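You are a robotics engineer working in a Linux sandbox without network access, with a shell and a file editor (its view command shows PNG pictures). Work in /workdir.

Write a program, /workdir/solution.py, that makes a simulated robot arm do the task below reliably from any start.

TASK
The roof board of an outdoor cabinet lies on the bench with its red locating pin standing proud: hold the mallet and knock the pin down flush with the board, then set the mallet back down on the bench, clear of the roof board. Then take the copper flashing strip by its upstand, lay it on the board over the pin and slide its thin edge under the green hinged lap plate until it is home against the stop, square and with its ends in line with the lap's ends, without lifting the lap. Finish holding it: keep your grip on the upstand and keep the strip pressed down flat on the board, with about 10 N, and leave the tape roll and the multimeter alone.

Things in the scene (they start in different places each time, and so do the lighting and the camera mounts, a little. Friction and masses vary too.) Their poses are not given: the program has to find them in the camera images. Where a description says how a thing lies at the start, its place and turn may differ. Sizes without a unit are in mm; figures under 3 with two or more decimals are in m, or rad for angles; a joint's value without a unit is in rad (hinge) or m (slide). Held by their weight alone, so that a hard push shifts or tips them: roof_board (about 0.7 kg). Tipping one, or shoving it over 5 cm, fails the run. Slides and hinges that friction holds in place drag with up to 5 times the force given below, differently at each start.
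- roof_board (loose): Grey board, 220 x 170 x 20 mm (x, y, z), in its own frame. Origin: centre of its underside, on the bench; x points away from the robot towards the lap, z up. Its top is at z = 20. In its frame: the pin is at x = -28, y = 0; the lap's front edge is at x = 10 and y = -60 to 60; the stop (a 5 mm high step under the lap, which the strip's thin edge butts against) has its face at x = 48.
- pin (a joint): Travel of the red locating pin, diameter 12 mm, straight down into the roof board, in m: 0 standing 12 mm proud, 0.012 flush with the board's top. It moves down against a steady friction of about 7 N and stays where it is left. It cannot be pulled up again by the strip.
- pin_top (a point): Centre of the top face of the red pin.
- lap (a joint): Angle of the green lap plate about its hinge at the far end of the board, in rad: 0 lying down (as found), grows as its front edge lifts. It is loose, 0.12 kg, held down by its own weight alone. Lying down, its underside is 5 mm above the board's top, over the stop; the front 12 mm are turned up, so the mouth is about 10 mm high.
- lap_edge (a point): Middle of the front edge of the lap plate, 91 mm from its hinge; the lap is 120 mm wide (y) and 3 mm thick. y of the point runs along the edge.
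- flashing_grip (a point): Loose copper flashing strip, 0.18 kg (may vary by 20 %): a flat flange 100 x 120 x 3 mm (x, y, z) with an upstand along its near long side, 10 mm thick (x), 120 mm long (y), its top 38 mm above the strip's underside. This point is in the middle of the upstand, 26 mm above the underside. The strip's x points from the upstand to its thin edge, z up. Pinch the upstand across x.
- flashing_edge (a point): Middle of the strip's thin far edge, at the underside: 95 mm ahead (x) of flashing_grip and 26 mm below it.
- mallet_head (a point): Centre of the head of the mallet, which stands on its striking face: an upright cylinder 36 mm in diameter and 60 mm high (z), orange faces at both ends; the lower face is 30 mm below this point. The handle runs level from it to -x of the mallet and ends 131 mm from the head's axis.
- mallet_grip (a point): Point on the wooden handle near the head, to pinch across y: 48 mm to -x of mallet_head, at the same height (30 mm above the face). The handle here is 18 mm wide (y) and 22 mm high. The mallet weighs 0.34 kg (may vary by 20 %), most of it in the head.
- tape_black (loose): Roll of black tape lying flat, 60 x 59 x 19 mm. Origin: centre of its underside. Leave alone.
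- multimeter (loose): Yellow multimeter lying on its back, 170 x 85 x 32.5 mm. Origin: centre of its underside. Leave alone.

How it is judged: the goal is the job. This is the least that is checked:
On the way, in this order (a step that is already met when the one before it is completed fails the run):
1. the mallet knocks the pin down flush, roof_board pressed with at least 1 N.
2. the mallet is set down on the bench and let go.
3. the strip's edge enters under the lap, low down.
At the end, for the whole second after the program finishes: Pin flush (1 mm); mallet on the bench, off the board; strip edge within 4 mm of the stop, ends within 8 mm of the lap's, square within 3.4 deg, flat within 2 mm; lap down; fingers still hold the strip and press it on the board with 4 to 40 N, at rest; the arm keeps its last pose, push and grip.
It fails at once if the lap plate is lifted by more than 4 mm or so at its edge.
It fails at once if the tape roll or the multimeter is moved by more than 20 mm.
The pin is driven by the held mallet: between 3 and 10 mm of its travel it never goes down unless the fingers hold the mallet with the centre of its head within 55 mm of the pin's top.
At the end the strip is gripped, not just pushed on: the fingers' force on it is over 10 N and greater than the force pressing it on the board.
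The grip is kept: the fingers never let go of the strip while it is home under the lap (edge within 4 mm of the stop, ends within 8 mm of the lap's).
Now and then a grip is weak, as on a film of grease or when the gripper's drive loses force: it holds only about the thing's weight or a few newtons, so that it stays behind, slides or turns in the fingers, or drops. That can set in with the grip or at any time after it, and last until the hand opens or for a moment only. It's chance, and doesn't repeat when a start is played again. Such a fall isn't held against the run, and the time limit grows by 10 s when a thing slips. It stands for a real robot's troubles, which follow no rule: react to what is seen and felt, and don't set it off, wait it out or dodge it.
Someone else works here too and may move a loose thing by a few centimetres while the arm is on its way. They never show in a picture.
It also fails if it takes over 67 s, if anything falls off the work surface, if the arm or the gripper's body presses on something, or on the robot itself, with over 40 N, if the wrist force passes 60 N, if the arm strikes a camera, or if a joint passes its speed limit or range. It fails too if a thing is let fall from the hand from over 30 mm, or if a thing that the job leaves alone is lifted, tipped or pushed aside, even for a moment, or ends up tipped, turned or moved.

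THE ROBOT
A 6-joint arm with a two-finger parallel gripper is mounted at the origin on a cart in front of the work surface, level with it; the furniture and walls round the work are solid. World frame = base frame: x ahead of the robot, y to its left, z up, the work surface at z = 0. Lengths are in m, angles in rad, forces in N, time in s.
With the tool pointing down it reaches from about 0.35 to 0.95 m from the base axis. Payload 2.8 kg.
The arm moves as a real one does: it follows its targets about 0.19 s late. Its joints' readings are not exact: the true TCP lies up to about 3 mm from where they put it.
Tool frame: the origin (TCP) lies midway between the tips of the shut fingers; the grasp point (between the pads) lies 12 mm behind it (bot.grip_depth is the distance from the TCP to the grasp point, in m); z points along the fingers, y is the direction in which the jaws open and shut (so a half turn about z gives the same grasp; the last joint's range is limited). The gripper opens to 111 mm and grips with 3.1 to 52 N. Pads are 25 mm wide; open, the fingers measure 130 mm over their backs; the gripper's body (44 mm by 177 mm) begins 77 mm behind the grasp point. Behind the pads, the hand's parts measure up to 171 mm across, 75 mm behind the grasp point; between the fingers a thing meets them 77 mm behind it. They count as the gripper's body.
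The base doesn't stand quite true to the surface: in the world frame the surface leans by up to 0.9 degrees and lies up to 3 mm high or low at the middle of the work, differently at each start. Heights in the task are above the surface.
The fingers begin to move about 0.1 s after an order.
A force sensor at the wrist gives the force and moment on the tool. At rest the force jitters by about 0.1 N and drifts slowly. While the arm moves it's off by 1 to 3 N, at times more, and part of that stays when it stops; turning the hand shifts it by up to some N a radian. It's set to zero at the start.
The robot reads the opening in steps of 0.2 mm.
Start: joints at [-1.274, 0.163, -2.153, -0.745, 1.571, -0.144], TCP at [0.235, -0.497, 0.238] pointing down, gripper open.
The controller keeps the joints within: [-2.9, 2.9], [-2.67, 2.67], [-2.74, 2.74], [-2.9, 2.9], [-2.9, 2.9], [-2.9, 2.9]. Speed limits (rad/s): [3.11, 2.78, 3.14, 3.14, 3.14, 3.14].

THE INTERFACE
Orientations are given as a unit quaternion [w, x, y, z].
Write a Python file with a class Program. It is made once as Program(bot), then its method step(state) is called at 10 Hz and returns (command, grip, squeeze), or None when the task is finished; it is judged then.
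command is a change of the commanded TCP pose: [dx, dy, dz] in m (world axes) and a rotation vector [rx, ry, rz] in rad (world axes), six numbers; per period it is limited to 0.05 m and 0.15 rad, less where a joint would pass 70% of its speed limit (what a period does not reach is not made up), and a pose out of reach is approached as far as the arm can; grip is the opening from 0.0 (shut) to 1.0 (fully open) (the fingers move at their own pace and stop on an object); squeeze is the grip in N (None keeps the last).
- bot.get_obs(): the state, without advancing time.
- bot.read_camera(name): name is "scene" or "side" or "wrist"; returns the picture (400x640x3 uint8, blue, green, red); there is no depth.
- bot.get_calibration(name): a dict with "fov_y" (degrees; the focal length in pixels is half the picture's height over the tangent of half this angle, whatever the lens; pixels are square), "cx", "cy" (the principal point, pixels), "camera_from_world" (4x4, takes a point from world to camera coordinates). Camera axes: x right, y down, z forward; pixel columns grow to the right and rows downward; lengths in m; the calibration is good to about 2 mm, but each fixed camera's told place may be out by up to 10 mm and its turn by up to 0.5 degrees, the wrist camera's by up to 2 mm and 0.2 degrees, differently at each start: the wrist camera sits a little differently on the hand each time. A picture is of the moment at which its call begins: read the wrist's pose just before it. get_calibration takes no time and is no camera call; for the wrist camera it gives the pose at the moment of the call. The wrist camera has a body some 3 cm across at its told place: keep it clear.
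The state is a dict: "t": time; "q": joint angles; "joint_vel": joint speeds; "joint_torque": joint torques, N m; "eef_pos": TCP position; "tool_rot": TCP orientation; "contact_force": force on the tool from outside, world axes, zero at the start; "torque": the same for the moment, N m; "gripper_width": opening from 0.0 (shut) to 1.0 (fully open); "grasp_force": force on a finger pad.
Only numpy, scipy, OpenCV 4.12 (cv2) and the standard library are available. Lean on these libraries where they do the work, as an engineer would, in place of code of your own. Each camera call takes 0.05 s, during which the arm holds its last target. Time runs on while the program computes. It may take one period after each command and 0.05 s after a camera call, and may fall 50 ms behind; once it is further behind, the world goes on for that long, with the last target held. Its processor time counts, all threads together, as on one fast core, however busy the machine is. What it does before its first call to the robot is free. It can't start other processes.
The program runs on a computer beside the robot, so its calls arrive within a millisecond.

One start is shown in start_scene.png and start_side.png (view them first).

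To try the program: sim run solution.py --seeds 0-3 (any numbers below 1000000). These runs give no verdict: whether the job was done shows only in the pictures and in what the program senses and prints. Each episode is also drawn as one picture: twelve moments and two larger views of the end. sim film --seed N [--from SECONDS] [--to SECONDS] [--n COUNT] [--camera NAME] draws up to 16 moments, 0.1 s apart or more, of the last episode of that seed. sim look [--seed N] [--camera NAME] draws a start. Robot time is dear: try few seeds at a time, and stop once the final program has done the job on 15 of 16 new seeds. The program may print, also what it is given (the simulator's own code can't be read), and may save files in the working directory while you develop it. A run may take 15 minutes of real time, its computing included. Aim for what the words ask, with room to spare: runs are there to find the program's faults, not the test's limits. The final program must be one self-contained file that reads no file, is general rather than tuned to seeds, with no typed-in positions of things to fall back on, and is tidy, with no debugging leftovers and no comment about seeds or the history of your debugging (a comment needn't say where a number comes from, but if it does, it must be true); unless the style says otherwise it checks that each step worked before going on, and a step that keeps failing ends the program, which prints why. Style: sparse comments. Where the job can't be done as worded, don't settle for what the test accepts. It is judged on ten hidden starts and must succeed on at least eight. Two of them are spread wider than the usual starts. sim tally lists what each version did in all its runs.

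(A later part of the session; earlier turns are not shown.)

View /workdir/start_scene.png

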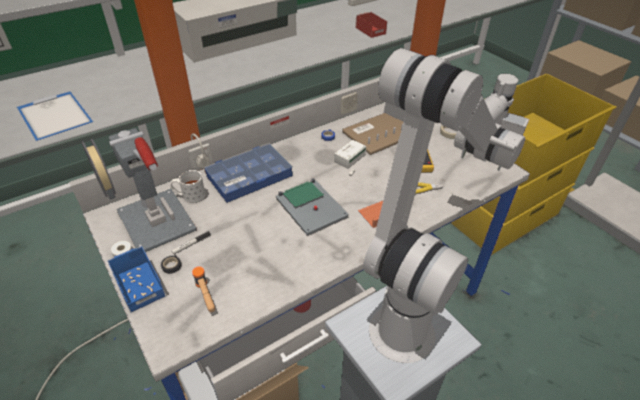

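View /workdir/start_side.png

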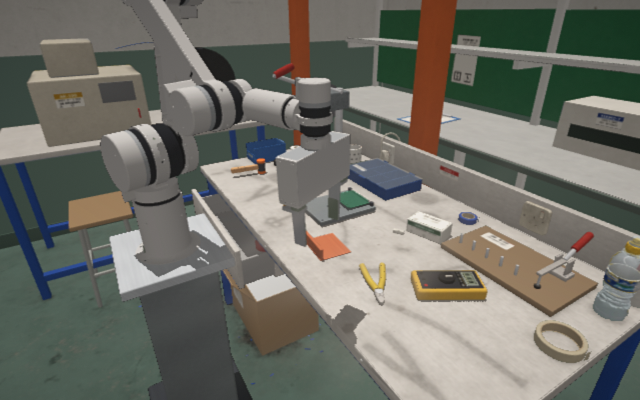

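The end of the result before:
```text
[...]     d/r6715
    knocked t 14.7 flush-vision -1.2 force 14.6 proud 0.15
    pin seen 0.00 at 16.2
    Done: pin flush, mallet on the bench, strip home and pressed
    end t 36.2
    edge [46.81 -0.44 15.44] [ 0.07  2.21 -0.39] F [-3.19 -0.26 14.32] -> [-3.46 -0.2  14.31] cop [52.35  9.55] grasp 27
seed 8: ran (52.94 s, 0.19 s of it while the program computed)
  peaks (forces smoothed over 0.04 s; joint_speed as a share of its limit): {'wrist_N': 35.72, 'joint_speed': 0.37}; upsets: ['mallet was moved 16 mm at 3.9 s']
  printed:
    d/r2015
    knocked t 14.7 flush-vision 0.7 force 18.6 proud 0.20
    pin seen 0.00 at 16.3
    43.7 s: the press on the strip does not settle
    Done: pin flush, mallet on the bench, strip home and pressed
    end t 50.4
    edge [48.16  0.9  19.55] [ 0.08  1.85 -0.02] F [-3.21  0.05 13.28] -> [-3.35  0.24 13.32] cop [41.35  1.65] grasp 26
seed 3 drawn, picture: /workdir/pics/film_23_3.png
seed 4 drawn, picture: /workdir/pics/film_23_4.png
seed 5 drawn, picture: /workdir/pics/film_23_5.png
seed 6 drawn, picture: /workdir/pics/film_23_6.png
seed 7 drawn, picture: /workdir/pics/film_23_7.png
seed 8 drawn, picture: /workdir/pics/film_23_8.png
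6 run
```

```bash
cd /workdir; cat > v.sh <<'E'
awk -v a=$2 -v b=$3 -v n=${4:-1} '/^[0-9]/{t=$1;i++} t>=a&&t<=b&&(i%n==0||/^ /)' d/$1/log.txt | sed 's/fit_strip.//; s/drive_pin.//; s/M \[[^]]*\]//; s/rp \[[^]]*\]//; s/knock.knock/knock/;s/bring_to_board.//' | cut -c1-170
E
sh v.sh r2235 32 53 2
```

```bash
cd /workdir; sh v.sh r2015 31 50.5 2
```

```text
32.00 lay_strip/nudge cmd [ 422.51 -119.46   31.85] err [ 0.59 -0.74  1.25] F [-1.58  0.37  4.79]  g 26 9.9 cop [ 95. -60.]  [-0.06  1.91]
32.20 lay_strip/nudge cmd [ 422.51 -119.4    31.68] err [ 0.8  -0.65  1.12] F [-1.83  0.44  5.17]  g 26 9.9 cop [ 95.   -49.95]  [-0.26  1.91]
   EDGE [-2.42 -1.   17.75] [-0.45  1.86  0.11] 0.97
32.40 slide_home/advance/nudge cmd [ 425.   -118.93   31.65] err [-1.43 -1.17  1.02] F [-2.07  0.49  5.52]  g 26 9.9 cop [95.   -7.96]  [-0.45  1.86]
32.65 slide_home/advance/nudge cmd [ 429.98 -118.19   31.65] err [-6.21 -1.43  0.84] F [-1.38 -0.83  5.94]  g 26 9.9 cop [95.   13.43]  [-0.64  1.9 ]
32.85 slide_home/advance/nudge cmd [ 434.98 -118.02   31.65] err [-7.12 -0.66  0.15] F [-2.56  0.53  7.18]  g 26 10.2 cop [95.   -4.03]  [-0.63  1.94]
33.05 slide_home/advance/nudge cmd [ 439.97 -117.85   31.65] err [-7.52 -0.34 -0.9 ] F [-2.33  0.13  8.59]  g 27 10.4 cop [95.    5.14]  [-0.58  2.07]
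33.25 slide_home/advance/nudge cmd [ 444.97 -117.7    31.85] err [-7.74 -0.3  -1.71] F [-4.04  0.64 13.33]  g 27 10.4 cop [65.12 -6.97]  [-0.57  2.11]
33.45 slide_home/advance/nudge cmd [ 449.98 -117.84   32.05] err [-7.82  0.02 -1.79] F [-2.88 -0.27 10.56]  g 27 10.4 cop [76.79  9.16]  [-0.57  2.13]
33.65 slide_home/advance/nudge cmd [ 454.98 -117.69   32.05] err [-7.92 -0.12 -1.68] F [-2.28  1.2   8.73]  g 27 10.4 cop [ 90.84 -21.  ]  [-0.57  2.15]
33.85 slide_home/advance/nudge cmd [ 459.97 -117.54   32.05] err [-7.91 -0.26 -1.66] F [-3.23  1.59  9.18]  g 27 10.4 cop [ 95.   -30.72]  [-0.58  2.15]
   EDGE [30.2   0.17 14.97] [-0.58  2.15 -0.02] 0.97
34.05 slide_home/advance/nudge cmd [ 463.77 -117.43   32.06] err [-6.7  -0.25 -1.65] F [-2.83  0.39 10.1 ]  g 27 10.4 cop [83.  -2.7]  [-0.58  2.15]
34.30 slide_home/advance/nudge cmd [ 466.37 -117.37   32.06] err [-4.53 -0.25 -1.63] F [-2.67  0.24 10.61]  g 27 10.4 cop [73.91  1.22]  [-0.6   2.14]
34.50 slide_home/advance/nudge cmd [ 468.97 -117.3    32.06] err [-4.47 -0.3  -1.59] F [-3.37  0.68 10.85]  g 27 10.4 cop [84.45 -6.94]  [-0.61  2.13]
34.70 slide_home/advance/nudge cmd [ 471.57 -117.22   32.06] err [-4.44 -0.32 -1.59] F [-3.17  0.47 11.12]  g 27 10.4 cop [76.2  -2.57]  [-0.61  2.13]
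34.90 slide_home/advance/nudge cmd [ 473.22 -117.17   32.06] err [-3.48 -0.32 -1.58] F [-2.87  0.59 11.42]  g 27 10.4 cop [72.99 -4.38]  [-0.62  2.13]
35.10 slide_home/advance/nudge cmd [ 473.92 -117.15   32.06] err [-2.03 -0.27 -1.54] F [-3.4   0.29 10.44]  g 27 10.4 cop [90.93  1.56]  [-0.62  2.13]
35.30 slide_home/advance/nudge cmd [ 474.62 -117.12   32.06] err [-1.76 -0.28 -1.51] F [-3.29  0.53 10.5 ]  g 27 10.4 cop [90.93 -4.57]  [-0.62  2.12]
35.50 slide_home/advance/nudge cmd [ 475.32 -117.1    32.06] err [-1.76 -0.29 -1.51] F [-3.52  0.25 10.18]  g 27 10.4 cop [95.    1.29]  [-0.62  2.13]
35.70 slide_home/nudge cmd [ 473.5  -117.24   32.06] err [ 0.5  -0.06 -1.59] F [-6.38  0.21 13.38]  g 27 10.4 cop [69.12  0.13]  [-0.62  2.15]
35.90 press_home/nudge cmd [ 473.5  -117.24   32.56] err [ 0.55 -0.06 -2.12] F [-9.44  0.54 17.29]  g 27 10.4 cop [54.79 -1.04]  [-0.62  2.17]
36.10 press_home/nudge cmd [ 473.5  -117.24   32.71] err [ 0.56 -0.05 -2.13] F [-8.56  1.51  9.34]  g 27 10.4 cop [95.   -9.98]  [-0.62  2.16]
36.30 press_home/nudge cmd [ 473.5  -117.24   32.51] err [ 0.79 -0.12 -1.48] F [-10.6    3.07   9.28]  g 27 10.4 cop [ 95.   -10.09]  [-0.64  2.11]
36.50 press_home/nudge cmd [ 473.5  -117.24   32.31] err [ 0.78 -0.14 -1.28] F [-10.83   2.98   9.34]  g 27 10.4 cop [95.   -8.08]  [-0.64  2.11]
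36.70 press_home/nudge cmd [ 473.5  -117.24   32.11] err [ 0.78 -0.12 -1.07] F [-10.87   2.98   9.08]  g 27 10.4 cop [95.   -8.22]  [-0.64  2.11]
36.90 press_home/nudge cmd [ 473.5  -117.24   31.91] err [ 0.75 -0.12 -0.9 ] F [-11.     2.76   9.03]  g 27 10.4 cop [95.   -5.89]  [-0.64  2.11]
37.10 press_home/nudge cmd [ 473.5  -117.24   31.71] err [ 0.79 -0.13 -0.65] F [-10.78   2.92   9.17]  g 27 10.4 cop [95.   -7.88]  [-0.64  2.11]
37.30 press_home/nudge cmd [ 473.5  -117.24   31.51] err [ 0.78 -0.14 -0.45] F [-10.75   2.98   9.28]  g 27 10.4 cop [95.   -7.66]  [-0.64  2.11]
37.50 press_home/nudge cmd [ 473.5  -117.24   31.31] err [ 0.78 -0.11 -0.26] F [-10.63   2.98   9.11]  g 27 10.4 cop [95.   -9.67]  [-0.64  2.11]
37.70 press_home/nudge cmd [ 473.5  -117.24   31.11] err [ 0.8  -0.11 -0.03] F [-10.52   2.85   9.18]  g 27 10.4 cop [95.   -4.75]  [-0.64  2.11]
37.90 press_home/nudge cmd [ 473.5  -117.24   30.91] err [ 0.76 -0.11  0.11] F [-10.72   2.94   9.32]  g 27 10.4 cop [95.   -8.54]  [-0.64  2.11]
38.10 press_home/nudge cmd [ 473.5  -117.24   30.71] err [ 0.79 -0.14  0.34] F [-11.04   2.91   9.03]  g 27 10.4 cop [95.   -7.86]  [-0.64  2.11]
38.30 press_home/nudge cmd [ 473.5  -117.24   30.51] err [ 0.81 -0.14  0.55] F [-10.65   2.78   9.36]  g 27 10.4 cop [95.   -3.38]  [-0.64  2.1 ]
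38.50 press_home/nudge cmd [ 473.5  -117.24   30.31] err [ 0.78 -0.11  0.72] F [-10.63   3.01   9.13]  g 27 10.4 cop [95.   -7.76]  [-0.64  2.11]
38.70 press_home/nudge cmd [ 473.5  -117.24   30.11] err [ 0.79 -0.1   0.94] F [-10.7    2.88   9.23]  g 27 10.4 cop [95.   -7.36]  [-0.64  2.11]
38.90 press_home/nudge cmd [ 473.5  -117.24   29.91] err [ 0.81 -0.14  1.15] F [-10.7    3.01   9.37]  g 27 10.4 cop [ 95.   -10.54]  [-0.64  2.11]
39.10 press_home/nudge cmd [ 473.5  -117.24   29.71] err [ 0.81 -0.12  1.36] F [-10.79   2.59   9.42]  g 27 10.4 cop [95.   -1.08]  [-0.64  2.11]
39.30 press_home/nudge cmd [ 473.5  -117.24   29.51] err [ 0.65 -0.07  1.06] F [-5.15  0.33  8.52]  g 27 10.4 cop [95.   -3.22]  [-0.62  2.15]
39.50 press_home/nudge cmd [ 473.5  -117.24   29.51] err [ 0.64 -0.09  0.96] F [-12.18   2.33  14.53]  g 27 10.4 cop [68.31 -5.73]  [-0.63  2.13]
39.70 press_home/nudge cmd [ 473.5  -117.24   30.01] err [ 0.66 -0.1   0.45] F [-13.59   2.92  16.15]  g 27 10.4 cop [65.28 -8.98]  [-0.64  2.13]
39.90 press_home/nudge cmd [ 473.5  -117.24   30.51] err [ 0.63 -0.1  -0.08] F [-13.51   2.71  15.84]  g 27 10.4 cop [64.64 -6.03]  [-0.64  2.13]
40.10 press_home/nudge cmd [ 473.5  -117.24   31.01] err [ 0.67 -0.11 -0.55] F [-13.6    2.46  16.08]  g 27 10.4 cop [64.71 -2.51]  [-0.64  2.13]
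40.30 press_home/nudge cmd [ 473.5  -117.24   31.51] err [ 0.64 -0.11 -1.07] F [-13.66   2.85  16.14]  g 27 10.4 cop [65.01 -8.01]  [-0.63  2.13]
40.50 press_home/nudge cmd [ 473.5  -117.24   32.01] err [ 0.67 -0.12 -1.55] F [-13.42   2.65  15.93]  g 27 10.4 cop [63.68 -5.01]  [-0.64  2.13]
40.70 press_home/nudge cmd [ 473.5  -117.24   32.51] err [ 0.67 -0.1  -2.04] F [-13.62   2.71  16.16]  g 27 10.4 cop [65.78 -5.64]  [-0.63  2.12]
40.90 press_home/nudge cmd [ 473.5  -117.24   32.66] err [ 0.67 -0.14 -2.12] F [-12.95   2.41  10.11]  g 27 10.4 cop [95.   -5.79]  [-0.64  2.12]
41.10 press_home/nudge cmd [ 473.5  -117.24   32.46] err [ 0.86 -0.15 -1.39] F [-9.12  2.53  8.9 ]  g 27 10.4 cop [95.   -3.47]  [-0.65  2.09]
41.30 press_home/nudge cmd [ 473.5  -117.24   32.26] err [ 0.89 -0.17 -1.15] F [-9.27  2.6   8.94]  g 27 10.4 cop [95.   -7.76]  [-0.65  2.08]
41.50 press_home/nudge cmd [ 473.5  -117.24   32.06] err [ 0.86 -0.19 -0.97] F [-9.08  2.79  8.65]  g 27 10.4 cop [ 95.   -11.29]  [-0.65  2.09]
41.70 press_home/nudge cmd [ 473.5  -117.24   31.86] err [ 0.92 -0.2  -0.73] F [-9.16  2.47  8.76]  g 27 10.4 cop [95.   -1.75]  [-0.65  2.08]
41.90 press_home/nudge cmd [ 473.5  -117.24   31.66] err [ 0.92 -0.16 -0.54] F [-9.08  2.49  8.8 ]  g 27 10.4 cop [95.   -3.48]  [-0.65  2.08]
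42.10 press_home/nudge cmd [ 473.5  -117.24   31.46] err [ 0.93 -0.16 -0.35] F [-9.1   2.63  9.15]  g 27 10.4 cop [95.   -7.59]  [-0.65  2.08]
42.30 press_home/nudge cmd [ 473.5  -117.24   31.26] err [ 0.9  -0.17 -0.16] F [-9.13  2.73  8.83]  g 27 10.4 cop [ 95.   -10.51]  [-0.65  2.09]
42.50 press_home/nudge cmd [ 473.5  -117.24   31.06] err [ 0.9  -0.16  0.04] F [-9.24  2.72  8.91]  g 27 10.4 cop [95.   -9.03]  [-0.65  2.08]
42.70 press_home/nudge cmd [ 473.5  -117.24   30.86] err [ 0.87 -0.16  0.25] F [-9.04  2.71  9.05]  g 27 10.4 cop [95.   -8.45]  [-0.65  2.09]
42.90 press_home/nudge cmd [ 473.5  -117.24   30.66] err [ 0.89 -0.16  0.43] F [-9.04  2.71  8.81]  g 27 10.4 cop [95.   -9.75]  [-0.65  2.09]
43.10 press_home/nudge cmd [ 473.5  -117.24   30.46] err [ 0.88 -0.16  0.62] F [-9.08  2.75  8.59]  g 27 10.4 cop [95.   -9.99]  [-0.64  2.09]
43.30 press_home/nudge cmd [ 473.5  -117.24   30.26] err [ 0.88 -0.18  0.84] F [-9.08  2.85  8.62]  g 27 10.4 cop [ 95.   -13.17]  [-0.65  2.09]
43.50 press_home/nudge cmd [ 473.5  -117.24   30.06] err [ 0.88 -0.17  1.06] F [-9.04  2.54  8.85]  g 27 10.4 cop [95.   -4.09]  [-0.65  2.08]
43.70 press_home/nudge cmd [ 473.5  -117.24   29.86] err [ 0.89 -0.19  1.25] F [-9.13  2.71  8.82]  g 27 10.4 cop [95.   -9.82]  [-0.65  2.08]
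43.90 press_home/nudge cmd [ 473.5  -117.24   29.66] err [ 0.88 -0.13  1.42] F [-9.05  2.82  8.85]  g 27 10.4 cop [ 95.   -10.28]  [-0.65  2.09]
44.10 press_home/nudge cmd [ 473.5  -117.24   29.46] err [ 0.74 -0.13  1.17] F [-4.06  0.02  8.12]  g 27 10.4 cop [95.   -2.01]  [-0.63  2.12]
44.30 press_home/nudge cmd [ 473.5  -117.24   29.36] err [ 0.75 -0.16  1.15] F [-9.31  1.56 12.44]  g 27 10.4 cop [76.24 -5.88]  [-0.64  2.11]
44.50 press_home/nudge cmd [ 473.5  -117.24   29.61] err [ 0.75 -0.14  0.84] F [-12.6    2.26  17.49]  g 27 10.4 cop [57.38 -2.69]  [-0.65  2.11]
44.70 press_home/nudge cmd [ 473.5  -117.24   30.11] err [ 0.71 -0.16  0.3 ] F [-12.92   2.36  17.55]  g 27 10.4 cop [61.59 -4.6 ]  [-0.64  2.11]
44.90 press_home/nudge cmd [ 473.5  -117.24   30.61] err [ 0.76 -0.14 -0.17] F [-12.69   2.54  17.62]  g 27 10.4 cop [58.35 -6.75]  [-0.65  2.11]
45.10 press_home/nudge cmd [ 473.5  -117.24   31.11] err [ 0.76 -0.16 -0.67] F [-12.77   2.21  17.56]  g 27 10.4 cop [59.06 -2.58]  [-0.65  2.1 ]
45.30 press_home/nudge cmd [ 473.5  -117.24   31.61] err [ 0.75 -0.16 -1.17] F [-12.6    2.36  17.57]  g 27 10.4 cop [57.1  -4.74]  [-0.65  2.11]
45.50 press_home/nudge cmd [ 473.5  -117.24   32.11] err [ 0.77 -0.15 -1.67] F [-13.04   2.42  17.92]  g 27 10.4 cop [61.67 -3.91]  [-0.65  2.11]
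45.70 press_home/nudge cmd [ 473.5  -117.24   32.61] err [ 0.77 -0.13 -2.17] F [-12.93   2.32  17.68]  g 27 10.4 cop [60.   -2.63]  [-0.65  2.1 ]
45.90 press_home/nudge cmd [ 473.5  -117.24   32.41] err [ 0.97 -0.19 -1.49] F [-11.43   2.67   9.66]  g 27 10.4 cop [95.   -4.59]  [-0.66  2.06]
46.10 press_home/nudge cmd [ 473.5  -117.24   32.21] err [ 0.98 -0.21 -1.16] F [-8.48  2.25  8.64]  g 27 10.4 cop [95.   -5.18]  [-0.66  2.06]
46.30 press_home/nudge cmd [ 473.5  -117.24   32.01] err [ 0.97 -0.19 -0.98] F [-8.57  2.38  8.62]  g 27 10.4 cop [95.   -7.67]  [-0.65  2.06]
46.50 press_home/nudge cmd [ 473.5  -117.24   31.81] err [ 1.01 -0.22 -0.74] F [-8.34  2.27  8.51]  g 27 10.4 cop [95.   -4.19]  [-0.66  2.06]
46.70 press_home/nudge cmd [ 473.5  -117.24   31.61] err [ 0.97 -0.2  -0.57] F [-8.6   2.43  8.93]  g 27 10.4 cop [95.   -8.29]  [-0.66  2.06]
46.90 regrip_strip/move cmd [ 470.19 -117.38   31.52] err [ 4.28 -0.1  -0.47] F [-8.58  2.12  8.53]  g 27 10.4 cop [95.   -2.68]  [-0.66  2.06]
47.10 regrip_strip/move cmd [ 462.18 -117.72   31.32] err [11.97  0.47 -0.37] F [0.61 0.14 5.89]  g 27 10.4 cop [95.   -1.06]  [-0.64  2.08]
47.30 regrip_strip/move cmd [ 454.18 -118.05   31.12] err [12.84  2.74 -0.4 ] F [0.26 0.67 6.58]  g 27 10.4 cop [95.   -8.07]  [-0.61  2.12]
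47.50 regrip_strip/move cmd [ 450.86 -118.19   31.04] err [ 6.54  1.01 -0.43] F [1.34 0.99 6.07]  g 27 10.4 cop [ 95.   -16.37]  [-0.56  2.17]
47.70 regrip_strip/move cmd [ 450.86 -118.19   31.04] err [ 1.23 -0.28  0.31] F [0.87 0.98 6.18]  g 26 10.2 cop [ 95.   -14.37]  [-0.58  2.12]
47.90 regrip_strip cmd [ 450.86 -118.19   31.04] err [ 0.19 -0.5   0.6 ] F [0.74 0.9  5.81]  g 26 10.2 cop [ 95.   -13.67]  [-0.59  2.08]
48.10 regrip_strip cmd [ 450.86 -118.19   31.04] err [-0.38 -0.41  0.43] F [-0.85  0.55  1.98]  g 0 17.9 cop [ 95.  -55.4]  [-0.58  2.12]
48.30 regrip_strip/move cmd [ 450.41 -118.58   32.18] err [ 0.    0.   -0.74] F [-0.23  0.53  1.98]  g 0 27.6 cop [ 30.89 -45.5 ]  [-0.58  2.13]
48.50 regrip_strip/move cmd [ 450.41 -118.58   32.18] err [ 0.34 -0.44 -0.06] F [-0.47  0.82  1.6 ]  g 0 27.9 cop [ 65.48 -60.  ]  [-0.61  2.05]
48.70 regrip_strip/close cmd [ 450.41 -118.58   32.18] err [ 1.38 -1.08  1.98] F [-0.68  0.94  2.16]  g 0 27.9 cop [ 83.23 -60.  ]  [-0.67  1.8 ]
48.90 regrip_strip/close cmd [ 450.41 -118.58   32.18] err [ 0.53 -0.61  1.14] F [-0.56  0.93  2.13]  g 0 20.1 cop [ 65.72 -60.  ]  [-0.54  2.  ]
   EDGE [24.27 -0.4  18.01] [-0.52  2.01 -0.28] 0.95
49.10 slide_home/advance/nudge cmd [ 452.88 -118.69   31.97] err [-1.98 -0.42  1.29] F [-0.19  0.09  7.47]  g 26 10.4 cop [65.46 -9.23]  [-0.52  2.01]
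49.35 slide_home/advance/nudge cmd [ 457.89 -118.71   31.97] err [-6.99 -0.35  1.27] F [-0.11  0.22  7.32]  g 26 10.4 cop [ 62.75 -11.  ]  [-0.52  2.01]
49.55 slide_home/advance/nudge cmd [ 462.87 -118.24   32.37] err [-9.82 -1.7   0.75] F [-6.03  2.87 23.59]  g 26 10.4 cop [26.45 -7.16]  [-0.5   2.02]
   EDGE [30.93 -3.24 17.91] [-0.48  2.    0.06] 0.95
49.75 slide_home/advance/nudge cmd [ 466.61 -116.2    32.77] err [-9.04 -5.64  0.39] F [-6.35  1.72 24.65]  g 26 10.4 cop [24.96 -0.64]  [-0.48  2.  ]
50.00 slide_home/advance/nudge cmd [ 469.14 -114.09   33.17] err [-7.39 -6.9   0.05] F [-4.28 -1.58 16.18]  g 26 10.4 cop [34.8  -6.77]  [-0.47  2.08]
50.20 slide_home/advance/nudge cmd [ 471.71 -112.99   33.57] err [-7.61 -6.01 -0.28] F [-3.32 -1.88 13.08]  g 26 10.4 cop [45.33 -4.88]  [-0.46  2.13]
50.40 slide_home/advance/nudge cmd [ 474.31 -112.88   33.57] err [-7.98 -4.51 -0.22] F [-3.29 -0.98 11.1 ]  g 26 10.4 cop [56.35 -7.07]  [-0.44  2.2 ]
50.60 slide_home/advance/nudge cmd [ 476.92 -113.25   33.57] err [-8.17 -3.53 -0.2 ] F [-3.61  0.48 11.58]  g 26 10.4 cop [ 55.14 -17.03]  [-0.43  2.23]
50.80 slide_home/advance/nudge cmd [ 477.64 -113.73   33.57] err [-6.27 -3.01 -0.15] F [-3.27  0.79 10.66]  g 26 10.4 cop [ 58.19 -18.18]  [-0.39  2.21]
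51.00 slide_home/advance/nudge cmd [ 478.34 -113.92   33.57] err [-5.53 -3.11 -0.14] F [-3.41  1.4   9.15]  g 26 10.4 cop [ 76.71 -23.78]  [-0.37  2.2 ]
51.20 slide_home/advance/nudge cmd [ 479.04 -113.9    33.57] err [-5.48 -3.4  -0.13] F [-2.94  1.23  9.24]  g 26 10.4 cop [ 69.24 -19.21]  [-0.36  2.21]
51.40 slide_home/nudge cmd [ 473.56 -115.82   33.57] err [ 0.55 -1.74 -0.14] F [-5.41  0.77 11.3 ]  g 26 10.4 cop [ 57.03 -14.78]  [-0.36  2.22]
51.60 press_home/nudge cmd [ 473.56 -115.82   33.57] err [ 0.59 -1.79 -0.18] F [-6.92  0.39 13.02]  g 26 10.4 cop [ 50.95 -10.83]  [-0.36  2.23]
51.80 press_home/nudge cmd [ 473.56 -115.82   33.37] err [-0.11 -1.44  0.08] F [ 1.17 -0.14  7.32]  g 26 10.4 cop [ 65.67 -21.97]  [-0.35  2.2 ]
52.00 press_home/nudge cmd [ 473.56 -115.82   32.87] err [-0.4  -1.32  0.67] F [0.2  0.38 4.62]  g 26 10.4 cop [ 95.   -49.79]  [-0.37  2.18]
52.20 press_home/nudge cmd [ 473.56 -115.82   32.37] err [-0.28 -1.36  1.76] F [-1.51  0.73  4.07]  g 26 10.4 cop [ 95.  -35.6]  [-0.44  2.03]
52.40 press_home/nudge cmd [ 473.56 -115.82   31.87] err [ 0.39 -1.62  2.95] F [-1.46  0.82  2.19]  g 26 10.2 cop [ 95.   -39.95]  [-0.51  1.85]
52.60 press_home/nudge cmd [ 473.56 -115.82   31.37] err [ 0.3  -1.59  2.53] F [-1.15  0.82  3.93]  g 26 10.4 cop [ 95.   -55.86]  [-0.51  1.86]
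52.80 press_home/nudge cmd [ 473.56 -115.82   31.62] err [ 0.54 -1.72  1.76] F [-4.56  1.82 16.37]  g 26 10.4 cop [31.73 -8.35]  [-0.54  1.78]
53.00 press_home/nudge cmd [ 473.56 -115.82   32.12] err [ 0.62 -1.73  1.26] F [-5.19  1.75 16.84]  g 26 10.4 cop [34.37 -4.21]  [-0.55  1.77]
```

```text
31.04 slide_home/advance/nudge cmd [426.1   -9.34  34.23] err [-4.16 -1.6  -0.86] F [-0.98 -0.27  6.09]  g 26 9.9 cop [ 89.39 -22.41]  [-0.08  2.08]
31.24 slide_home/advance/nudge cmd [428.69  -9.04  34.23] err [-3.74 -1.06  0.08] F [-1.39 -0.52  4.63]  g 26 9.9 cop [ 95.   -20.26]  [-0.07  2.03]
31.44 slide_home/advance/nudge cmd [430.37  -9.23  34.23] err [-2.77 -0.35  0.4 ] F [-0.87 -0.99  3.23]  g 26 9.9 cop [95.   15.29]  [-0.08  2.02]
31.64 slide_home/advance/nudge cmd [431.09  -9.35  34.23] err [-1.23 -0.2   0.55] F [-0.41  0.17  2.87]  g 26 9.9 cop [ 74.17 -55.89]  [-0.08  2.  ]
31.84 slide_home/advance/nudge cmd [431.78  -9.27  34.23] err [-0.94 -0.48  0.57] F [-0.52 -0.01  2.85]  g 26 9.9 cop [ 89.6  -37.86]  [-0.08  2.  ]
32.04 slide_home/advance/nudge cmd [432.48  -9.19  34.23] err [-0.93 -0.72  0.56] F [-0.5  -0.34  2.44]  g 26 9.9 cop [95.  -3.5]  [-0.08  2.  ]
32.24 slide_home/advance/nudge cmd [433.17  -9.11  34.23] err [-0.84 -0.58  0.63] F [-0.03 -1.01  2.61]  g 26 9.9 cop [62.86  7.9 ]  [-0.09  1.99]
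32.44 slide_home/advance/nudge cmd [433.87  -9.03  34.23] err [-0.88 -0.35  0.61] F [-0.71 -0.61  2.39]  g 26 9.9 cop [95.    4.82]  [-0.09  1.99]
32.64 slide_home/nudge cmd [432.73  -9.29  34.23] err [ 0.51 -0.07  0.43] F [-5.19 -0.28  4.24]  g 26 9.9 cop [ 95.   -37.25]  [-0.08  2.05]
32.84 press_home/nudge cmd [432.73  -9.29  33.73] err [ 0.5  -0.05  0.84] F [-6.92 -1.06  5.03]  g 26 9.9 cop [ 95.   -10.88]  [-0.07  2.08]
33.04 press_home/nudge cmd [432.73  -9.29  33.23] err [ 0.49 -0.05  1.33] F [-7.03 -0.94  5.09]  g 26 9.9 cop [ 95.   -14.94]  [-0.07  2.08]
33.24 press_home/nudge cmd [432.73  -9.29  32.73] err [ 0.52 -0.03  1.84] F [-6.79 -0.84  5.16]  g 26 9.9 cop [ 95.  -19.7]  [-0.07  2.08]
33.44 press_home/nudge cmd [432.73  -9.29  32.23] err [ 0.49 -0.03  2.33] F [-7.24 -0.83  4.99]  g 26 9.9 cop [ 95.   -20.57]  [-0.07  2.08]
33.64 press_home/nudge cmd [432.73  -9.29  31.73] err [ 0.49 -0.04  2.83] F [-7.06 -1.08  4.98]  g 26 9.9 cop [ 95.   -11.86]  [-0.07  2.08]
33.84 press_home/nudge cmd [432.73  -9.29  31.23] err [ 0.73 -0.11  3.25] F [-7.1  -0.32  5.14]  g 26 9.9 cop [ 94.46 -16.29]  [-0.09  2.01]
34.04 press_home/nudge cmd [432.73  -9.29  30.73] err [ 0.59 -0.07  3.14] F [-9.33 -0.63  6.96]  g 26 9.9 cop [ 95.   -14.27]  [-0.09  2.03]
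34.24 press_home/nudge cmd [432.73  -9.29  30.38] err [ 0.65 -0.07  3.11] F [-9.3  -0.88  7.74]  g 26 9.9 cop [93.2  -8.38]  [-0.09  2.01]
34.44 press_home/nudge cmd [432.73  -9.29  30.18] err [ 0.55 -0.1   2.84] F [-10.64  -1.42   9.03]  g 26 10.2 cop [ 89.66 -11.42]  [-0.09  2.02]
34.64 press_home/nudge cmd [432.73  -9.29  29.98] err [ 0.52 -0.08  2.83] F [-10.3   -1.19   9.02]  g 26 10.2 cop [ 87.75 -13.28]  [-0.1   2.02]
34.84 press_home/nudge cmd [432.73  -9.29  29.88] err [ 0.58 -0.08  2.8 ] F [-10.73  -0.6   10.77]  g 26 10.2 cop [ 73.39 -10.73]  [-0.1  2. ]
35.04 press_home/nudge cmd [432.73  -9.29  30.13] err [ 0.63 -0.07  2.52] F [-15.31  -0.34  15.64]  g 26 10.2 cop [56.29 -6.42]  [-0.1   1.99]
35.24 press_home/nudge cmd [432.73  -9.29  30.63] err [ 0.61 -0.08  2.01] F [-15.78  -0.38  16.02]  g 26 10.2 cop [56.62 -4.15]  [-0.1   1.99]
35.44 press_home/nudge cmd [432.73  -9.29  31.13] err [ 0.64 -0.07  1.52] F [-15.17  -0.42  16.1 ]  g 26 10.2 cop [49.41 -4.43]  [-0.1   1.98]
35.64 press_home/nudge cmd [432.73  -9.29  31.63] err [ 0.62 -0.09  1.  ] F [-15.34  -0.36  16.1 ]  g 26 10.2 cop [52.83 -4.  ]  [-0.1   1.99]
35.84 press_home/nudge cmd [432.73  -9.29  32.13] err [ 0.62 -0.06  0.52] F [-15.36  -0.39  16.19]  g 26 10.2 cop [51.16 -4.5 ]  [-0.1   1.98]
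36.04 press_home/nudge cmd [432.73  -9.29  32.63] err [ 0.6  -0.08 -0.  ] F [-15.5   -0.42  16.05]  g 26 10.2 cop [55.25 -4.57]  [-0.1   1.99]
36.24 press_home/nudge cmd [432.73  -9.29  32.43] err [ 1.07 -0.16  0.93] F [-7.85  0.43  6.92]  g 26 9.9 cop [ 88.46 -11.55]  [-0.13  1.89]
36.44 press_home/nudge cmd [432.73  -9.29  32.08] err [ 1.27 -0.16  1.54] F [-8.55  0.92  6.36]  g 26 9.9 cop [ 93.86 -18.57]  [-0.14  1.86]
36.64 press_home/nudge cmd [432.73  -9.29  31.73] err [ 1.25 -0.14  1.89] F [-8.34  0.94  6.16]  g 26 9.9 cop [ 88.65 -19.56]  [-0.14  1.86]
36.84 press_home/nudge cmd [432.73  -9.29  31.38] err [ 1.25 -0.19  2.23] F [-8.52  0.67  6.22]  g 26 9.9 cop [ 95.   -12.79]  [-0.14  1.86]
37.04 press_home/nudge cmd [432.73  -9.29  30.88] err [ 1.25 -0.18  2.74] F [-8.38  0.8   6.19]  g 26 9.9 cop [ 94.98 -15.87]  [-0.13  1.86]
37.24 press_home/nudge cmd [432.73  -9.29  30.53] err [ 1.25 -0.17  3.08] F [-8.32  0.77  6.15]  g 26 9.9 cop [ 93.23 -13.59]  [-0.14  1.86]
37.44 press_home/nudge cmd [432.73  -9.29  30.33] err [ 1.23 -0.16  3.28] F [-8.41  1.01  6.26]  g 26 9.9 cop [ 92.51 -20.71]  [-0.14  1.86]
37.64 press_home/nudge cmd [432.73  -9.29  29.83] err [ 1.26 -0.15  3.78] F [-8.51  0.68  6.37]  g 26 9.9 cop [ 93.91 -13.07]  [-0.13  1.86]
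37.84 press_home/nudge cmd [432.73  -9.29  29.63] err [ 1.05 -0.17  3.34] F [-7.36 -0.72  7.5 ]  g 26 9.9 cop [93.3   3.66]  [-0.13  1.89]
38.04 press_home/nudge cmd [432.73  -9.29  30.13] err [ 1.01 -0.15  2.25] F [-21.83   0.63  30.08]  g 26 10.2 cop [29.51 -3.  ]  [-0.14  1.87]
38.24 press_home/nudge cmd [432.73  -9.29  30.63] err [ 1.02 -0.17  1.75] F [-21.98   0.44  29.95]  g 26 10.2 cop [31.06 -1.99]  [-0.15  1.87]
38.44 press_home/nudge cmd [432.73  -9.29  31.13] err [ 1.01 -0.17  1.25] F [-21.93   0.7   29.96]  g 26 10.2 cop [30.85 -3.7 ]  [-0.14  1.87]
38.64 press_home/nudge cmd [432.73  -9.29  31.63] err [ 0.98 -0.15  0.74] F [-21.93   0.66  29.82]  g 26 10.2 cop [30.74 -3.15]  [-0.14  1.88]
38.84 press_home/nudge cmd [432.73  -9.29  32.13] err [ 1.02 -0.17  0.24] F [-22.     0.63  29.78]  g 26 10.2 cop [31.29 -2.71]  [-0.14  1.87]
39.04 press_home/nudge cmd [432.73  -9.29  32.28] err [ 1.24 -0.19  0.33] F [-7.54 -0.63  7.  ]  g 26 10.2 cop [92.82 -1.35]  [-0.15  1.84]
39.24 press_home/nudge cmd [432.73  -9.29  32.08] err [ 1.18 -0.16  0.72] F [-0.94 -0.66  4.4 ]  g 26 9.9 cop [95.   -7.87]  [-0.13  1.86]
39.44 press_home/nudge cmd [432.73  -9.29  31.88] err [ 1.23 -0.17  1.15] F [ 0.42 -0.54  3.72]  g 26 9.9 cop [95.   -9.97]  [-0.13  1.86]
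39.64 press_home/nudge cmd [432.73  -9.29  31.68] err [ 1.25 -0.17  1.35] F [ 0.19 -0.52  3.91]  g 26 9.9 cop [95.   -8.34]  [-0.13  1.86]
39.84 press_home/nudge cmd [432.73  -9.29  31.48] err [ 1.23 -0.15  1.56] F [ 0.08 -0.88  4.1 ]  g 26 9.9 cop [95.    2.57]  [-0.13  1.86]
40.04 press_home/nudge cmd [432.73  -9.29  31.28] err [ 1.21 -0.16  1.75] F [ 0.19 -0.65  3.97]  g 26 9.9 cop [ 95.   -14.41]  [-0.13  1.87]
40.24 press_home/nudge cmd [432.73  -9.29  31.08] err [ 1.23 -0.18  1.95] F [ 0.08 -0.86  4.09]  g 26 9.9 cop [95.  -9.6]  [-0.13  1.86]
40.44 press_home/nudge cmd [432.73  -9.29  30.88] err [ 1.22 -0.17  2.14] F [ 0.31 -0.86  4.07]  g 26 9.9 cop [92.42 -9.85]  [-0.13  1.87]
40.64 press_home/nudge cmd [432.73  -9.29  31.13] err [ 1.06 -0.12  1.3 ] F [-3.53 -0.2  19.92]  g 26 10.2 cop [27.25 -1.43]  [-0.13  1.88]
40.84 press_home/nudge cmd [432.73  -9.29  31.63] err [ 1.04 -0.1   0.8 ] F [-1.35 -0.57 16.78]  g 26 10.2 cop [32.2  -2.04]  [-0.13  1.87]
41.04 press_home/nudge cmd [432.73  -9.29  32.13] err [ 1.05 -0.1   0.3 ] F [-1.29 -0.65 16.62]  g 26 10.2 cop [31.72  0.78]  [-0.13  1.87]
41.24 press_home/nudge cmd [432.73  -9.29  32.63] err [ 1.04 -0.11 -0.18] F [-1.39 -0.4  16.7 ]  g 26 10.2 cop [34.71 -4.56]  [-0.13  1.86]
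41.44 press_home/nudge cmd [432.73  -9.29  33.13] err [ 1.07 -0.12 -0.68] F [-1.23 -0.55 16.64]  g 26 10.2 cop [31.36 -1.2 ]  [-0.13  1.86]
41.64 press_home/nudge cmd [432.73  -9.29  33.63] err [ 1.05 -0.11 -1.17] F [-1.45 -0.37 16.7 ]  g 26 10.2 cop [33.77 -4.25]  [-0.13  1.86]
41.84 press_home/nudge cmd [432.73  -9.29  33.53] err [ 0.84 -0.09 -0.98] F [ 1.08 -0.49  6.21]  g 26 10.2 cop [ 75.01 -10.73]  [-0.11  1.92]
42.04 press_home/nudge cmd [432.73  -9.29  33.33] err [-0.28  0.16 -0.64] F [ 1.19 -0.14  4.95]  g 26 10.2 cop [ 81.15 -26.38]  [-0.06  2.07]
42.24 press_home/nudge cmd [432.73  -9.29  33.13] err [-0.15  0.13  0.36] F [ 0.28 -0.14  4.  ]  g 26 9.9 cop [ 95.   -14.57]  [-0.07  2.03]
42.44 press_home/nudge cmd [432.73  -9.29  32.93] err [-0.12  0.14  0.67] F [-0.22 -0.2   3.59]  g 26 9.9 cop [95.   -6.54]  [-0.07  2.02]
42.64 press_home/nudge cmd [432.73  -9.29  32.73] err [-0.11 -0.26  0.88] F [-0.04  0.23  3.46]  g 26 9.9 cop [95.   -9.31]  [-0.07  2.02]
42.84 press_home/nudge cmd [432.73  -9.29  32.38] err [-0.14 -0.51  1.23] F [-0.29  0.26  3.61]  g 26 9.9 cop [ 95.   -10.51]  [-0.08  2.02]
43.04 press_home/nudge cmd [432.73  -9.29  32.18] err [-0.11 -0.49  1.42] F [0.06 0.34 3.93]  g 26 9.9 cop [ 84.99 -13.13]  [-0.07  2.02]
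43.24 press_home/nudge cmd [432.73  -9.29  31.83] err [-0.1  -0.53  1.8 ] F [0.09 0.38 3.63]  g 26 9.9 cop [ 87.62 -12.28]  [-0.07  2.02]
43.44 press_home/nudge cmd [432.73  -9.29  31.48] err [-0.03 -0.56  1.68] F [-0.29 -0.76  4.05]  g 26 9.9 cop [95.    3.89]  [-0.09  1.98]
43.64 press_home/nudge cmd [432.73  -9.29  31.38] err [-0.03 -0.54  1.11] F [-2.61 -0.09 11.45]  g 26 10.2 cop [50.74 -5.93]  [-0.1   1.96]
43.84 regrip_strip/move cmd [429.26  -9.76  31.56] err [ 3.55 -0.09  0.92] F [-2.75  0.39 11.45]  g 26 10.2 cop [ 49.16 -13.46]  [-0.11  1.93]
44.04 regrip_strip/move cmd [420.91 -10.91  31.99] err [11.25  1.    0.75] F [1.2  0.51 4.77]  g 26 10.2 cop [ 71.   -35.59]  [-0.14  1.84]
44.24 regrip_strip/move cmd [412.55 -12.06  32.42] err [12.03  1.1   0.27] F [ 0.9  -0.14  4.08]  g 26 10.2 cop [ 95.   -18.72]  [-0.09  1.93]
44.44 regrip_strip/move cmd [409.08 -12.53  32.6 ] err [6.7  0.32 0.24] F [ 0.53 -0.5   4.85]  g 26 10.2 cop [95.  -4.6]  [-0.05  1.99]
44.64 regrip_strip/move cmd [409.08 -12.53  32.6 ] err [ 1.29 -0.44  0.37] F [1.33 0.05 4.86]  g 26 10.2 cop [ 67.78 -24.62]  [-0.03  2.03]
44.84 regrip_strip cmd [409.08 -12.53  32.6 ] err [ 0.28 -0.55  0.61] F [ 0.83 -0.18  4.41]  g 26 10.2 cop [ 92.98 -27.14]  [-0.04  2.  ]
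45.04 regrip_strip cmd [409.08 -12.53  32.6 ] err [-0.24 -0.46  0.54] F [-0.29 -0.43  1.7 ]  g 0 17.7 cop [39.17 45.39]  [-0.03  2.04]
45.24 regrip_strip/move cmd [408.83 -12.81  34.42] err [ 0.    0.   -1.31] F [-0.16 -0.62  1.74]  g 0 27.6 cop [35.36 60.  ]  [0.02 2.03]
45.44 regrip_strip/move cmd [408.83 -12.81  34.42] err [ 0.02 -0.21 -1.34] F [-0.31 -0.1   1.53]  g 0 27.9 cop [31.38 20.78]  [0.06 2.02]
45.64 regrip_strip/move/settle cmd [408.83 -12.81  34.42] err [-0.19 -0.39 -0.8 ] F [-0.21 -0.01  1.35]  g 0 27.9 cop [22.57  6.35]  [0.13 2.08]
45.84 regrip_strip/close cmd [408.83 -12.81  34.42] err [ 0.37 -0.51  0.57] F [-0.4  -0.41  1.47]  g 0 27.9 cop [46.56 42.25]  [0.09 1.97]
46.04 regrip_strip/close cmd [408.83 -12.81  34.42] err [ 0.42 -0.51  0.69] F [-0.53 -1.03  6.26]  g 26 10.2 cop [50.27 25.72]  [0.1  1.97]
   EDGE [23.53 -0.23 19.42] [0.1  1.95 0.03] 0.88
46.29 slide_home/advance/nudge cmd [413.79 -12.22  34.38] err [-4.47 -1.1   0.89] F [-0.71 -0.43  3.66]  g 26 10.2 cop [93.76 25.34]  [0.1  1.95]
46.49 slide_home/advance/nudge cmd [418.76 -11.65  34.58] err [-10.    -1.54   0.38] F [-5.01  0.02 20.97]  g 26 10.2 cop [25.5  -0.27]  [0.18 2.18]
46.69 slide_home/advance/nudge cmd [423.65 -10.4   34.98] err [-10.86  -3.69  -0.04] F [-2.62  1.36 16.9 ]  g 26 10.2 cop [18.9  -8.52]  [0.19 2.24]
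   EDGE [31.27 -2.85 18.63] [ 0.22  2.3  -0.35] 0.92
46.89 slide_home/advance/nudge cmd [427.24  -8.34  35.18] err [-9.86 -6.   -0.27] F [-2.83  0.16 11.94]  g 26 10.2 cop [ 44.42 -18.17]  [0.22 2.3 ]
47.14 slide_home/advance/nudge cmd [429.7   -6.95  35.18] err [-8.02 -5.61 -0.22] F [-1.33 -1.37  8.73]  g 26 10.2 cop [53.53  6.14]  [0.22 2.36]
47.34 slide_home/advance/nudge cmd [432.26  -6.38  35.18] err [-8.12 -4.76 -0.26] F [-1.19 -1.07  8.84]  g 26 10.2 cop [44.09  0.53]  [0.21 2.37]
47.54 slide_home/advance/nudge cmd [434.84  -6.09  35.18] err [-8.21 -4.16 -0.31] F [-1.75 -0.72  8.51]  g 26 10.2 cop [58.7   1.04]  [0.21 2.37]
47.74 slide_home/advance/nudge cmd [436.48  -5.91  35.18] err [-7.28 -3.99 -0.32] F [-2.5  -0.33  8.59]  g 26 10.2 cop [73.17 -4.38]  [0.2  2.37]
47.94 slide_home/advance/nudge cmd [437.17  -5.83  35.18] err [-5.86 -3.84 -0.34] F [-1.47 -0.14  8.06]  g 26 10.2 cop [52.8  -7.47]  [0.2  2.37]
48.14 slide_home/advance/nudge cmd [437.87  -5.75  35.18] err [-5.69 -3.8  -0.4 ] F [-1.92 -0.35  8.79]  g 26 10.2 cop [58.48 -4.89]  [0.21 2.38]
48.34 slide_home/advance/nudge cmd [438.57  -5.67  35.18] err [-5.62 -3.85 -0.37] F [-2.06 -0.54  8.69]  g 26 10.2 cop [63.17  3.54]  [0.2  2.38]
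48.54 slide_home/nudge cmd [432.87  -7.94  35.18] err [ 0.68 -1.55 -0.42] F [-4.08 -1.16 11.02]  g 26 10.2 cop [51.58 -3.03]  [0.19 2.39]
48.74 press_home/nudge cmd [432.87  -7.94  35.18] err [ 0.73 -1.52 -0.43] F [-3.04 -2.07 10.07]  g 26 10.2 cop [50.    2.28]  [0.19 2.4 ]
48.94 press_home/nudge cmd [432.87  -7.94  34.68] err [-0.16 -1.16  1.13] F [-0.25 -0.64  2.59]  g 26 9.9 cop [95.   20.53]  [0.17 2.16]
49.14 press_home/nudge cmd [432.87  -7.94  34.48] err [ 0.39 -1.27  2.27] F [-0.36 -0.45  0.22]  g 26 9.9 cop [45.66 48.73]  [0.1  1.93]
49.34 press_home/nudge cmd [432.87  -7.94  33.98] err [ 0.42 -1.27  2.04] F [-0.61 -0.33  3.3 ]  g 26 9.9 cop [88.65  6.86]  [0.09 1.91]
49.54 press_home/nudge cmd [432.87  -7.94  33.48] err [ 0.19 -1.23  1.64] F [-0.72 -0.66  4.67]  g 26 10.2 cop [94.51 12.18]  [0.1  1.94]
49.74 press_home/nudge cmd [432.87  -7.94  33.48] err [ 0.38 -1.27  1.37] F [-2.32  0.02 11.68]  g 26 10.2 cop [40.31  3.68]  [0.09 1.89]
49.94 press_home/nudge cmd [432.87  -7.94  33.48] err [ 0.48 -1.29  1.33] F [-3.17  0.21 12.89]  g 26 10.2 cop [42.79  2.12]  [0.08 1.86]
50.14 press_home/nudge cmd [432.87  -7.94  33.48] err [ 0.46 -1.26  1.32] F [-2.89  0.19 13.21]  g 26 10.2 cop [34.8   3.63]  [0.08 1.86]
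50.34 press_home/nudge cmd [432.87  -7.94  33.48] err [ 0.51 -1.3   1.34] F [-3.26  0.38 13.13]  g 26 10.2 cop [39.66 -0.06]  [0.07 1.86]
   EDGE [48.17  0.87 19.39] [ 0.08  1.86 -0.02] 0.93
```

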